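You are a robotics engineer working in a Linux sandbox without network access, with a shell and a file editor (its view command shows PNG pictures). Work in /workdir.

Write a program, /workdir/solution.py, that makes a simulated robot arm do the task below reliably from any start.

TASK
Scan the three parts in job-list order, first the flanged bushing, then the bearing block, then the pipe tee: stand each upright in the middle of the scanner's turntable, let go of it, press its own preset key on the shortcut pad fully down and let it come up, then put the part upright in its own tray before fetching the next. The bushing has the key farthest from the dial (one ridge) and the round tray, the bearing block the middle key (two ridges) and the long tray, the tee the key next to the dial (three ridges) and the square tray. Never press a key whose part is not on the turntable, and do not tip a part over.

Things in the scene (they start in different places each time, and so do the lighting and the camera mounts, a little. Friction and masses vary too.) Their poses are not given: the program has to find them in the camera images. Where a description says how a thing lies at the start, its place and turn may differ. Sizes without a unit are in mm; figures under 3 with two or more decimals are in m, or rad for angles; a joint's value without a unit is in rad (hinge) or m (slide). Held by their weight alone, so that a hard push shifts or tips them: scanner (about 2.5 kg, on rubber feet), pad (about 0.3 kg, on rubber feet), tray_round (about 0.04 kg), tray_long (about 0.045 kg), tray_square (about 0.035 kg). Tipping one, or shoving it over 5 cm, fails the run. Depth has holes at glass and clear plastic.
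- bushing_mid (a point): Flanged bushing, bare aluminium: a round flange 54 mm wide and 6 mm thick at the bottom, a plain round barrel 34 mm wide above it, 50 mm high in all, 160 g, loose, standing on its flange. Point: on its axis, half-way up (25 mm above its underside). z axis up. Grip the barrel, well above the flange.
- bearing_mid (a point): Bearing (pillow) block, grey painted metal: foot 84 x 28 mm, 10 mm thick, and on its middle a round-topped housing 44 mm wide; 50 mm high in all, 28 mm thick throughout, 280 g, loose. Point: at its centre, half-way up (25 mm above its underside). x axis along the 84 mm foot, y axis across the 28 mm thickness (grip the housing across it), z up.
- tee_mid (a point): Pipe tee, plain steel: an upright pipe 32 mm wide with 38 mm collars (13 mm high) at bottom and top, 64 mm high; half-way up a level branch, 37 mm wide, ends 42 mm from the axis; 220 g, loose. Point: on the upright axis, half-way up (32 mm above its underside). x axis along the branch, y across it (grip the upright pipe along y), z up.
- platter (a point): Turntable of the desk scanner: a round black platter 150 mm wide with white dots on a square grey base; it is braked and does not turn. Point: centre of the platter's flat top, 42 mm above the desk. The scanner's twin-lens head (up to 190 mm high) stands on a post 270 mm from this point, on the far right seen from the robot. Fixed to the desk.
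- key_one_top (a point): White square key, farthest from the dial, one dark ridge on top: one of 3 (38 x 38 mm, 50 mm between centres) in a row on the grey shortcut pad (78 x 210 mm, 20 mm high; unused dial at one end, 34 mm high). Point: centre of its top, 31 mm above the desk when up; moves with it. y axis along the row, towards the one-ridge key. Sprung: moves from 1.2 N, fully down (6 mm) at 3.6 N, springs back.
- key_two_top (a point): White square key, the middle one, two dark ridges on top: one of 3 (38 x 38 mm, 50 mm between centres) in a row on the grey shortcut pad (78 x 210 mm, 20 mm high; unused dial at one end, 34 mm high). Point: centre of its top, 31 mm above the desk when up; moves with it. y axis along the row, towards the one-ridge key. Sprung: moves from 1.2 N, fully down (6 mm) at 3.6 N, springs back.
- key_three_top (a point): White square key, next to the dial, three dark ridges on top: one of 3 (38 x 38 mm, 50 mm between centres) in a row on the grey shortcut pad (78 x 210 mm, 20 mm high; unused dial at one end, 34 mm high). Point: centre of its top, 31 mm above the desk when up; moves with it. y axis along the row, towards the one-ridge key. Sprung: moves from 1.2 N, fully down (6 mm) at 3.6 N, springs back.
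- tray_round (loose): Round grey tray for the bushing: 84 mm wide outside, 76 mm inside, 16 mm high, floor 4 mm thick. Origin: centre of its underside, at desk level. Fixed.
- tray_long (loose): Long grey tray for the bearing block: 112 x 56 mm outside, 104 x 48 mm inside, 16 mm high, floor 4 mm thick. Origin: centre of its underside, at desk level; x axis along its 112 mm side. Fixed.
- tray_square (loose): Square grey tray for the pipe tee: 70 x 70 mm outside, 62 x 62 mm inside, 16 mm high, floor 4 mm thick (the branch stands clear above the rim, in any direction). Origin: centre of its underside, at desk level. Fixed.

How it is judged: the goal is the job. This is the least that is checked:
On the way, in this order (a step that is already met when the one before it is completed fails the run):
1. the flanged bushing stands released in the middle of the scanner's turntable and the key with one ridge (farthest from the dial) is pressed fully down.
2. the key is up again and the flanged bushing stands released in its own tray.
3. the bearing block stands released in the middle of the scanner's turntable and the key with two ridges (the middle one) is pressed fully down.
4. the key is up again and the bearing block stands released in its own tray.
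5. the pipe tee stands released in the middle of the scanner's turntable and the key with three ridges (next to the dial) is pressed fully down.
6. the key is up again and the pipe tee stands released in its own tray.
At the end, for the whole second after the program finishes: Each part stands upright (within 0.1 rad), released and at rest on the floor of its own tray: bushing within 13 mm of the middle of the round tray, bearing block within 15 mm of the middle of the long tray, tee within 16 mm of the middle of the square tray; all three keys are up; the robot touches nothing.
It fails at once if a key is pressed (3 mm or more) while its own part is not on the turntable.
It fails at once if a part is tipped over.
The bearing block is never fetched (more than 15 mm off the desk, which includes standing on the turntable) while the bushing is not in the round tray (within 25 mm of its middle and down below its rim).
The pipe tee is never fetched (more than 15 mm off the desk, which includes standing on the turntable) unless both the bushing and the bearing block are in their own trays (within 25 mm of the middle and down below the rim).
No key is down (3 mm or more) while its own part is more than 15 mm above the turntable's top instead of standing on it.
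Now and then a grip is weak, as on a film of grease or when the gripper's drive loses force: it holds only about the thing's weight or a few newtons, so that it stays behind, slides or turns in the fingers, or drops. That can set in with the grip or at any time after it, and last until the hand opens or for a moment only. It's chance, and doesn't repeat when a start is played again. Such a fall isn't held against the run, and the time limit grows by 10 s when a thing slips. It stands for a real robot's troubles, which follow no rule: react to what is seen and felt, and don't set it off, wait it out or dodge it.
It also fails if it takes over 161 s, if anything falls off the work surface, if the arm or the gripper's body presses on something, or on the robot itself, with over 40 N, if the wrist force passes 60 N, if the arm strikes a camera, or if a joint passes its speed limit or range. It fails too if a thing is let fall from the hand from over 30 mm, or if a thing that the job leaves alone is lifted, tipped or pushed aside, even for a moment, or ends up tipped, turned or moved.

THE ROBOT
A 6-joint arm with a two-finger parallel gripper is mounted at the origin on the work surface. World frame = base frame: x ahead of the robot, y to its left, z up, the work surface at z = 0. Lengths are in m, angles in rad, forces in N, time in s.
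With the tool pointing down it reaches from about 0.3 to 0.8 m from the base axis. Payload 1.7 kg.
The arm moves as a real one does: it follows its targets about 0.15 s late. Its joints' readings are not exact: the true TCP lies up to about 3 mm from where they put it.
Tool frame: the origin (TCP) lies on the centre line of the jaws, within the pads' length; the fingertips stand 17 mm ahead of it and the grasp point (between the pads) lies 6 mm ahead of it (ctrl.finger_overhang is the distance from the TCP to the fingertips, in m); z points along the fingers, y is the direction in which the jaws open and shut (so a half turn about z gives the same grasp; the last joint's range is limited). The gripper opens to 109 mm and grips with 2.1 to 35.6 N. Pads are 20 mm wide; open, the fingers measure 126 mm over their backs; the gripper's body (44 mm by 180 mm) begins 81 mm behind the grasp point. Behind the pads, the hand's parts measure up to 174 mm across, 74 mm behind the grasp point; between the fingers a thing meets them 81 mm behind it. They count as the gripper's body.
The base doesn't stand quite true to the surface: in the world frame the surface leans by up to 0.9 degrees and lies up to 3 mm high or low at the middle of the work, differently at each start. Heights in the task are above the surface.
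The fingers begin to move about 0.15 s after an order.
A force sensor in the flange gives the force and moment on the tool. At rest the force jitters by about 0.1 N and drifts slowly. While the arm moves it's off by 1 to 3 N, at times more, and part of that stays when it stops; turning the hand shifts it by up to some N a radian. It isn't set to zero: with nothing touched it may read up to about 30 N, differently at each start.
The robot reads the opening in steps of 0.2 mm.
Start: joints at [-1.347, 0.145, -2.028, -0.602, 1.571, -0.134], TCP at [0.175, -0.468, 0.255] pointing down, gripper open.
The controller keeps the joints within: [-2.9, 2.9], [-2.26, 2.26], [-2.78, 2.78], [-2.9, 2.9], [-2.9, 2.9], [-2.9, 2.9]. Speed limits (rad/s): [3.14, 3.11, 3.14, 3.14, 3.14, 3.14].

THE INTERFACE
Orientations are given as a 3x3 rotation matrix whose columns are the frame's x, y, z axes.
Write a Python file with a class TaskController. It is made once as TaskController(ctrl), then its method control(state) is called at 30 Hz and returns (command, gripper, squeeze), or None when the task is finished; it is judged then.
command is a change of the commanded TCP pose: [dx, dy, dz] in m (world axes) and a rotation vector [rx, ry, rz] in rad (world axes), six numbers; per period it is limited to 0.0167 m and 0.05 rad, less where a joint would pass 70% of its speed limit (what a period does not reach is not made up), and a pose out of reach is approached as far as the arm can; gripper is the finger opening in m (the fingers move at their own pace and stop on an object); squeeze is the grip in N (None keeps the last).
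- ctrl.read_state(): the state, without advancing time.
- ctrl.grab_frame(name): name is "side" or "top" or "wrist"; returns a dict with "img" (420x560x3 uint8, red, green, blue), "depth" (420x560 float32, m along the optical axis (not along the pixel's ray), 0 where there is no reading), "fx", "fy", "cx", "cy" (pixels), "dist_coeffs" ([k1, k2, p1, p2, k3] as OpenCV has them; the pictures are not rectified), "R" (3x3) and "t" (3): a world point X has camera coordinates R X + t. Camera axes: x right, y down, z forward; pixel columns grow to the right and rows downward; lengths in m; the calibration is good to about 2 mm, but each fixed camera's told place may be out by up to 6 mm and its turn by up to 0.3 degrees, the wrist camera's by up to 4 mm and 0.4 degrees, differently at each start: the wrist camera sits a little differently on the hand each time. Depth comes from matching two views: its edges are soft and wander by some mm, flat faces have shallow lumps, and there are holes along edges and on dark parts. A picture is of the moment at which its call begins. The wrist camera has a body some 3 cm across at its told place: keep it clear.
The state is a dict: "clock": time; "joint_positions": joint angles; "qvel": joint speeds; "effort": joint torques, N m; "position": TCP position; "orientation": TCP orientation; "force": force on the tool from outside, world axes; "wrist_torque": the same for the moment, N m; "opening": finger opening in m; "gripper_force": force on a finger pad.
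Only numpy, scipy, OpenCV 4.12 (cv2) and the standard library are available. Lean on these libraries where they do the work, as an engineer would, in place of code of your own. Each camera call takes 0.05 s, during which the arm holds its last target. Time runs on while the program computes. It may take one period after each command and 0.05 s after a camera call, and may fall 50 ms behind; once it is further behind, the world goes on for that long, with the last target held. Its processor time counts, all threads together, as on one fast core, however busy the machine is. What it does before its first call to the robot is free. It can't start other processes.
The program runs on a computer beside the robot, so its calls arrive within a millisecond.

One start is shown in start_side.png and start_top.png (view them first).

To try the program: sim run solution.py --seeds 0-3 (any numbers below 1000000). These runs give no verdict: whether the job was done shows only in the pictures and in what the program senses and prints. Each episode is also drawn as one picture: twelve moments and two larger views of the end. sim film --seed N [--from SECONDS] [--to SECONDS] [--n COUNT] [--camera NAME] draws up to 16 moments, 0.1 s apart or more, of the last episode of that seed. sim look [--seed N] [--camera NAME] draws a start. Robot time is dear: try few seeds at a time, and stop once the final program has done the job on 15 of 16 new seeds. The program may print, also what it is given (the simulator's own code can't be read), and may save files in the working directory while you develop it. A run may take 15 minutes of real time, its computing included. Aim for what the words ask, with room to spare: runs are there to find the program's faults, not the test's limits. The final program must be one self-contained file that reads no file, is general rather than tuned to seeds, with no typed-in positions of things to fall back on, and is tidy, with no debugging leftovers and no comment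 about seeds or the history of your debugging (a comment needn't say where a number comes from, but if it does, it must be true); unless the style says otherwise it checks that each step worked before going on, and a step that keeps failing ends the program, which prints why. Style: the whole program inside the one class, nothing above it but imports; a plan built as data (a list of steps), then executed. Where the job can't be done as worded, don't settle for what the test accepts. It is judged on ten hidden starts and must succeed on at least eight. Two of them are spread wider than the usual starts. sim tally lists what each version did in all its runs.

View /workdir/start_side.png

View /workdir/start_top.png

```bash
cd /workdir; ls -la; sim --help; sim run --help; sim look --help; nproc; python3 -V
```

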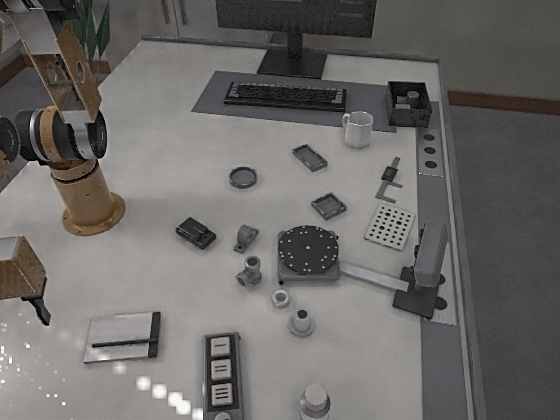

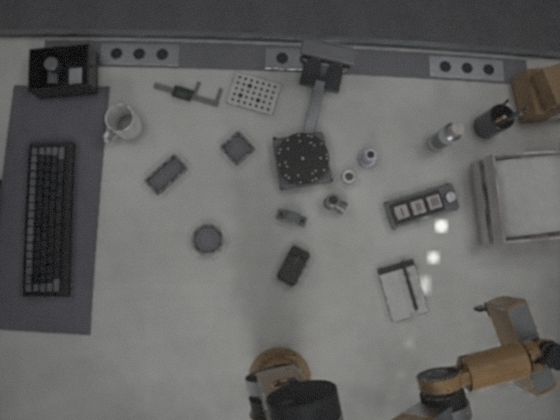

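```text
total 620
drwxr-xr-x  3 agent agent   4096 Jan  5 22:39 .
drwxr-xr-x 23 root  root    4096 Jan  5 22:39 ..
drwxr-xr-x  2 agent agent   4096 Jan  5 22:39 pics
-rw-r--r--  1 agent agent 326425 Jan  1  1970 start_side.png
-rw-r--r--  1 agent agent 294819 Jan  1  1970 start_top.png
usage: sim [-h] {run,look,film,tally} ...

positional arguments:
  {run,look,film,tally}

options:
  -h, --help            show this help message and exit
usage: sim run [-h] [--seeds SEEDS] [--film] program

positional arguments:
  program

options:
  -h, --help     show this help message and exit
  --seeds SEEDS
  --film
usage: sim look [-h] [--seed SEED] [--camera CAMERA]

options:
  -h, --help       show this help message and exit
  --seed SEED
  --camera CAMERA
4
Python 3.13.15
```

```bash
cd /workdir; mkdir -p data; cat > cap.py <<'E'
import numpy as np, pickle, time, os
class TaskController:
    def __init__(s, ctrl):
        s.c=ctrl
        print([a for a in dir(ctrl) if not a.startswith('_')], ctrl.finger_overhang)
    def control(s, st):
        d={n:s.c.grab_frame(n) for n in ('side','top','wrist')}
        d['st']=st
        np.set_printoptions(precision=4,suppress=True)
        print(st)
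        for n in ('side','top','wrist'):
            f=d[n]; print(n,{k:v for k,v in f.items() if k not in('img','depth')}, -np.array(f['R']).T@f['t'])
        pickle.dump(d,open('data/cap_%d.pkl'%(time.time_ns()%10**9),'wb'))
        return None
E
sim run cap.py --seeds 0; ls data pics; for s in 1 2 3 4 5 6; do sim look --seed $s --camera top; done
```

```text
seed 0: ran (1.45 s)
  peaks (forces smoothed over 0.04 s; joint_speed as a share of its limit): {'wrist_N': 0.01, 'joint_speed': 0.0}
  printed:
    ['IKError', 'finger_overhang', 'grab_frame', 'read_state'] 0.017
    {'clock': 0.0, 'joint_positions': array([-1.347 ,  0.1456, -2.0291, -0.6019,  1.5708, -0.134 ]), 'qvel': array([ 0.001 , -0.0004, -0.002 , -0.0012, -0.0014, -0.0002]), 'effort': array([ -0.0141, -16.9747,  13.0672,  -3.2475,  -0.0147,   0.0271]), 'position': array([ 0.175 , -0.4679,  0.2547]), 'orientation': array([[ 0.3502, -0.9367, -0.0004],
           [-0.9367, -0.3502,  0.0019],
           [-0.002 , -0.0003, -1.    ]]), 'force': array([  7.9477,  15.3493, -25.7148]), 'wrist_torque': array([ 0.5005, -0.0261,  0.1402]), 'gripper_force': 0.0, 'opening': 0.10881}
    side {'fx': 442.0013755814135, 'fy': 442.0013755814135, 'cx': 272.9399352615771, 'cy': 208.34749103792936, 'dist_coeffs': array([-0.0202,  0.    ,  0.    ,  0.    ,  0.    ]), 'R': array([[ 0.9679,  0.251 ,  0.0081],
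           [ 0.1835, -0.6849, -0.7051],
           [-0.1714,  0.684 , -0.709 ]]), 't': array([-0.4829, -0.0333,  1.247 ])} [ 0.6873 -0.7546  0.8646]
    top {'fx': 428.29856180675466, 'fy': 428.29856180675466, 'cx': 280.36917738611584, 'cy': 203.3327222801666, 'dist_coeffs': array([-0.0856,  0.    ,  0.    ,  0.    ,  0.    ]), 'R': array([[-0.0073, -1.    , -0.0065],
           [-0.9881,  0.0082, -0.1537],
           [ 0.1538,  0.0053, -0.9881]]), 't': array([0.0238, 0.4955, 1.1246])} [0.3168 0.0137 1.1876]
    wrist {'fx': 416.46637558664935, 'fy': 416.46637558664935, 'cx': 281.33300531252627, 'cy': 212.228745332724, 'dist_coeffs': array([-0.1172,  0.    ,  0.    ,  0.    ,  0.    ]), 'R': array([[-0.9368, -0.35  , -0.0008],
           [-0.3373,  0.9023,  0.2685],
           [-0.0933,  0.2518, -0.9633]]), 't': array([-0.0102,  0.4451,  0.5398])} [ 0.191  -0.5411  0.4004]
1 run
data:
cap_833847672.pkl

pics:
picture: /workdir/pics/look_1.png
picture: /workdir/pics/look_2.png
picture: /workdir/pics/look_3.png
picture: /workdir/pics/look_4.png
picture: /workdir/pics/look_5.png
picture: /workdir/pics/look_6.png
```

```bash
cd /workdir; python3 -c "
import cv2,numpy as np,pickle,glob
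im=[cv2.imread(f'pics/look_{i}.png') for i in range(1,7)];print(im[0].shape)
cv2.imwrite('pics/m.png',np.vstack([np.hstack(im[:3]),np.hstack(im[3:])]))
d=pickle.load(open(glob.glob('data/cap*')[0],'rb'))
o=[]
for n in ('side','top','wrist'):
    f=d[n];K=np.array([[f['fx'],0,f['cx']],[0,f['fy'],f['cy']],[0,0,1]])
    u,v=np.meshgrid(np.arange(560.),np.arange(420.))
    r=cv2.undistortPoints(np.stack([u,v],-1).reshape(-1,1,2),K,f['dist_coeffs']).reshape(420,560,2)
    P=(np.dstack([r,np.ones((420,560))])*f['depth'][...,None]-f['t'])@f['R']
    h=cv2.applyColorMap(np.clip((P[...,2]+.02)/.1*255,0,255).astype('uint8'),cv2.COLORMAP_TURBO);h[f['depth']==0]=0
    o.append(np.vstack([f['img'][...,::-1],h]))
cv2.imwrite('pics/d.png',np.hstack(o))
"
```

View /workdir/pics/m.png

View /workdir/pics/d.png

```text
(420, 560, 3)
```

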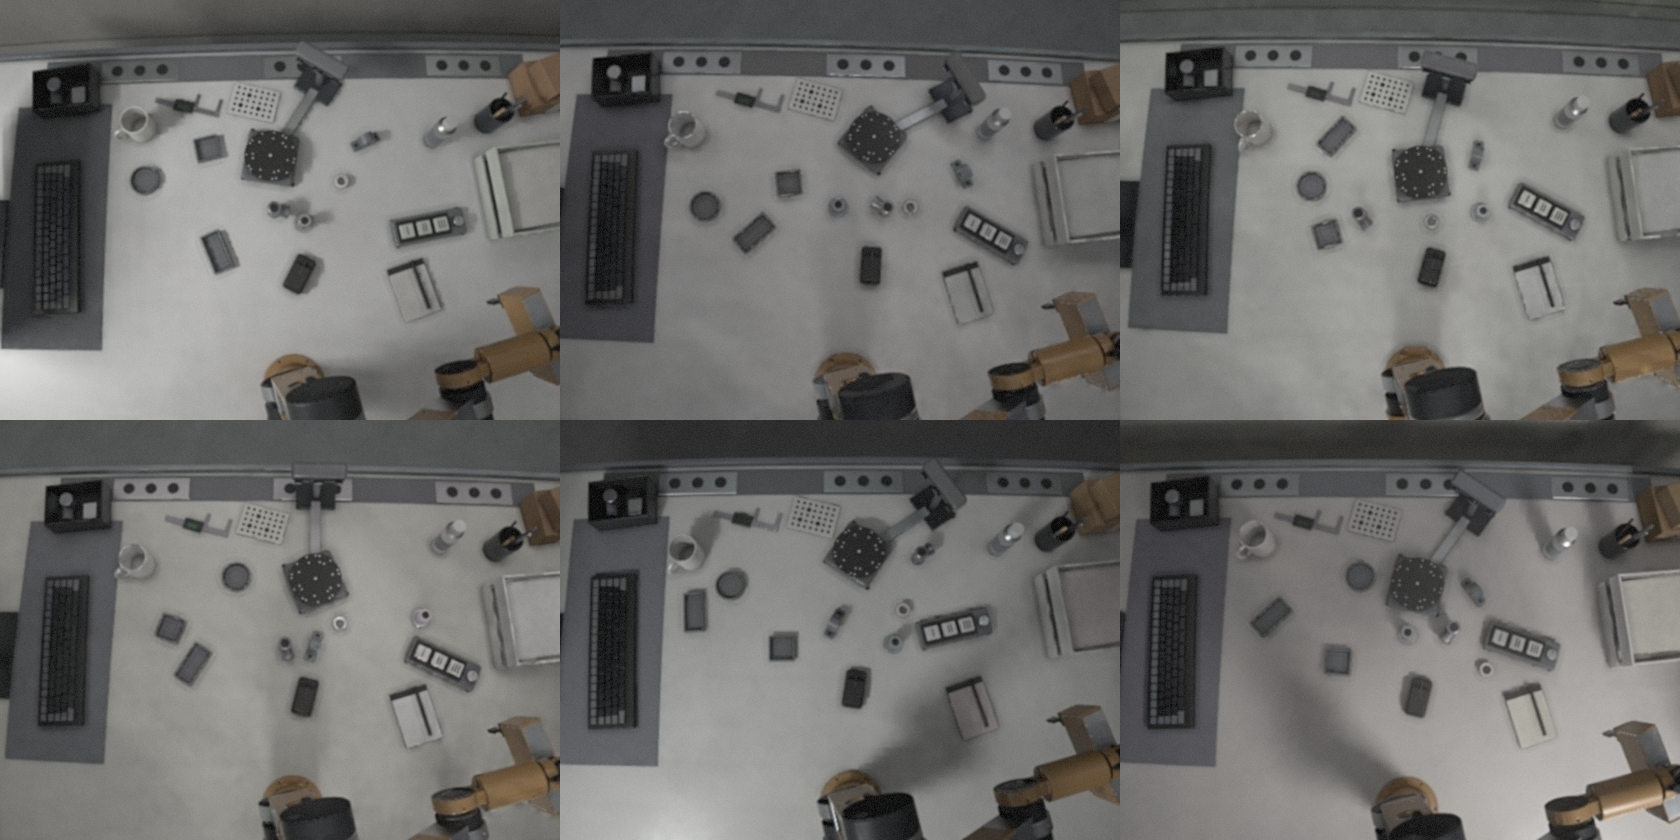

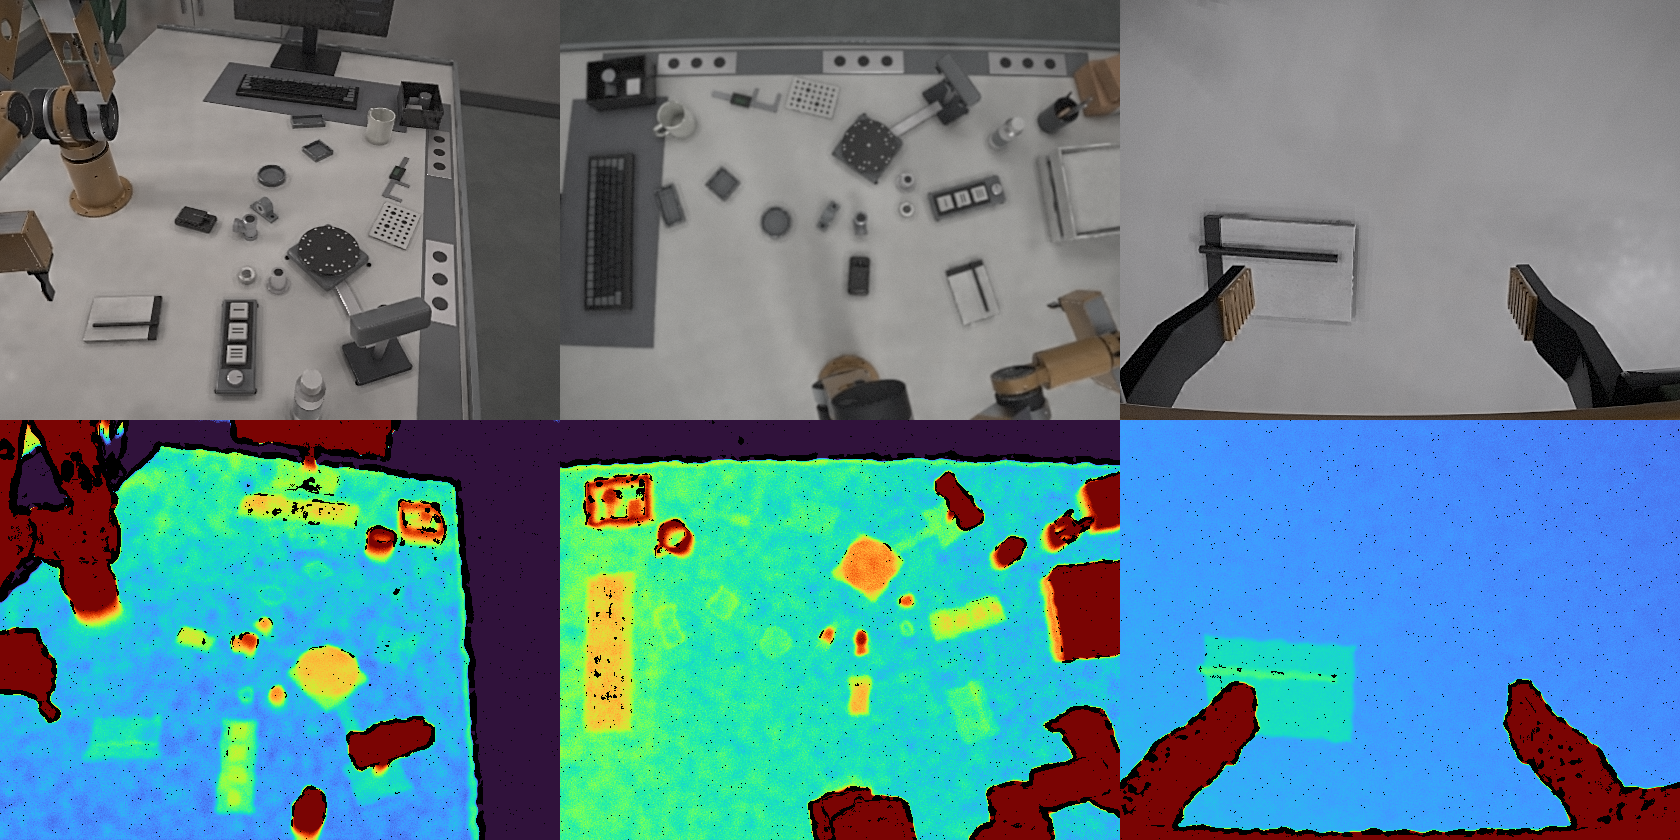

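```bash
cd /workdir; rm data/*; cat > cap.py <<'E'
import numpy as np, pickle, time, os
from scipy.spatial.transform import Rotation as Ro
class TaskController:
    def __init__(s, ctrl):
        s.c=ctrl; s.g=s.run()
    def control(s, st):
        s.st=st
        return next(s.g,None)
    def move(s,p,yaw,op=0.109):
        R=np.array([[np.cos(yaw),np.sin(yaw),0],[np.sin(yaw),-np.cos(yaw),0],[0,0,-1]])
        d=np.r_[p-s.st['position'],Ro.from_matrix(R@s.st['orientation'].T).as_rotvec()]
        n=int(max(np.linalg.norm(d[:3])/.3,np.linalg.norm(d[3:])/1.2,.4)*1.57*30)
        for w in np.diff(.5-.5*np.cos(np.linspace(0,np.pi,n+1))): yield d*w,op,20
        for i in range(15):
            yield np.zeros(6),op,20
            if i in(5,8,14): print(i,(s.st['position']-p)*1e3,end=' ')
        print(Ro.from_matrix(R@s.st['orientation'].T).as_rotvec(),s.st['joint_positions'],s.st['force'],s.st['opening'],s.st['gripper_force'])
    def run(s):
        np.set_printoptions(precision=3,suppress=True,linewidth=200)
        d={n:s.c.grab_frame(n) for n in ('side','top')}; d['w']=[]
        for a in (-42,-14,14,42):
            a=np.radians(a)
            yield from s.move(np.array([.58*np.cos(a),.58*np.sin(a),.27]),a)
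            d['w'].append((s.c.grab_frame('wrist'),s.st))
        yield from s.move(np.array([.45,-.05,.14]),0,0.)
        d['w'].append((s.c.grab_frame('wrist'),s.st))
        pickle.dump(d,open('data/cap_%d.pkl'%(d['top']['fx']*1000),'wb'))
E
sim run cap.py --seeds 0-2; sim run cap.py --seeds 5-6 | grep seed;  ls data pics
```

```text
seed 0: ran (12.32 s)
  peaks (forces smoothed over 0.04 s; joint_speed as a share of its limit): {'wrist_N': 0.72, 'joint_speed': 0.2}
  printed:
    5 [-0.421 -0.433  0.9  ] 8 [-0.323 -0.557  1.167] 14 [-0.242 -0.679  1.28 ] [0.002 0.002 0.001] [-0.85   0.322 -1.73  -0.485  1.571 -0.116] [  2.555  15.181 -26.116] 0.10881 0.0
    5 [-0.109  0.094 -0.428] 8 [ 0.059  0.027 -0.313] 14 [ 0.19  -0.018 -0.368] [-0.    -0.001 -0.001] [-0.36   0.325 -1.73  -0.483  1.571 -0.116] [ -2.502  12.211 -25.97 ] 0.10881 0.0
    5 [-0.15  -0.097 -0.043] 8 [ 0.035 -0.067  0.05 ] 14 [ 0.176 -0.046  0.039] [-0.  0.  0.] [ 0.129  0.324 -1.73  -0.484  1.571 -0.115] [ -4.586   7.512 -25.911] 0.10881 0.0
    5 [-0.141 -0.129 -0.107] 8 [ 0.025 -0.033  0.027] 14 [ 0.133  0.058 -0.025] [ 0. -0.  0.] [ 0.618  0.324 -1.73  -0.484  1.571 -0.115] [ -4.561   2.553 -25.965] 0.10881 0.0
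    5 [-0.587  0.806 -0.097] 8 [-0.501  0.753 -0.026] 14 [-0.52   0.712 -0.216] [ 0.    -0.001 -0.001] [-0.257  0.34  -2.364 -1.132  1.571 -0.259] [ -3.552  10.83  -25.482] 0.00039 0.0
seed 1: ran (12.32 s)
  peaks (forces smoothed over 0.04 s; joint_speed as a share of its limit): {'wrist_N': 0.72, 'joint_speed': 0.2}
  printed:
    5 [-0.465 -0.435  1.285] 8 [-0.337 -0.565  1.399] 14 [-0.259 -0.68   1.136] [0.002 0.002 0.001] [-0.85   0.323 -1.73  -0.484  1.571 -0.116] [  4.199 -11.82   -6.357] 0.10881 0.0
    5 [-0.101  0.081 -0.299] 8 [ 0.067  0.028 -0.172] 14 [ 0.206 -0.046 -0.195] [-0.    -0.    -0.001] [-0.36   0.325 -1.73  -0.484  1.571 -0.116] [ 4.872 -8.29  -6.845] 0.10881 0.0
    5 [-0.161 -0.076 -0.077] 8 [ 0.013 -0.03   0.036] 14 [ 0.159 -0.026  0.004] [ 0. -0.  0.] [ 0.129  0.324 -1.73  -0.484  1.571 -0.115] [ 3.878 -5.399 -6.371] 0.10881 0.0
    5 [-0.098 -0.15  -0.087] 8 [ 0.039 -0.025  0.033] 14 [0.157 0.049 0.005] [-0. -0. -0.] [ 0.617  0.324 -1.73  -0.484  1.571 -0.116] [ 2.125 -2.6   -6.352] 0.10881 0.0
    5 [-0.602  0.849 -0.131] 8 [-0.507  0.811 -0.052] 14 [-0.527  0.758 -0.241] [-0.    -0.001 -0.001] [-0.257  0.34  -2.364 -1.132  1.571 -0.259] [ 5.24  -5.999 -6.503] 0.00039 0.0
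seed 2: ran (12.32 s)
  peaks (forces smoothed over 0.04 s; joint_speed as a share of its limit): {'wrist_N': 0.72, 'joint_speed': 0.2}
  printed:
    5 [-0.473 -0.462  0.915] 8 [-0.341 -0.588  1.212] 14 [-0.252 -0.703  1.313] [0.002 0.002 0.001] [-0.85   0.322 -1.73  -0.485  1.571 -0.116] [ -0.867  -4.507 -22.505] 0.10881 0.0
    5 [-0.118  0.105 -0.44 ] 8 [ 0.048  0.006 -0.328] 14 [ 0.196 -0.018 -0.347] [-0.    -0.001 -0.001] [-0.36   0.325 -1.73  -0.483  1.571 -0.116] [ -1.111  -3.616 -22.065] 0.10881 0.0
    5 [-0.169 -0.075 -0.058] 8 [ 0.01  -0.04   0.008] 14 [ 0.163 -0.039 -0.005] [0. 0. 0.] [ 0.129  0.324 -1.73  -0.484  1.571 -0.115] [ -1.661  -2.586 -21.699] 0.10881 0.0
    5 [-0.117 -0.14  -0.085] 8 [ 0.026 -0.036  0.01 ] 14 [ 0.139  0.045 -0.029] [ 0. -0. -0.] [ 0.618  0.324 -1.73  -0.484  1.571 -0.116] [ -2.507  -2.392 -22.168] 0.10881 0.0
    5 [-0.597  0.857 -0.104] 8 [-0.512  0.8   -0.022] 14 [-0.531  0.754 -0.223] [-0.    -0.001 -0.001] [-0.257  0.34  -2.364 -1.132  1.571 -0.259] [ -0.84   -2.313 -21.956] 0.00039 0.0
seed 0 drawn, picture: /workdir/pics/film_4_0.png
seed 1 drawn, picture: /workdir/pics/film_4_1.png
seed 2 drawn, picture: /workdir/pics/film_4_2.png
3 run
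seed 5: ran (12.32 s)
seed 6: ran (12.32 s)
seed 5 drawn, picture: /workdir/pics/film_6_5.png
seed 6 drawn, picture: /workdir/pics/film_6_6.png
data:
cap_428298.pkl

pics:
d.png
film_4_0.png
film_4_1.png
film_4_2.png
film_6_5.png
film_6_6.png
look_1.png
look_2.png
look_3.png
look_4.png
look_5.png
look_6.png
m.png
```

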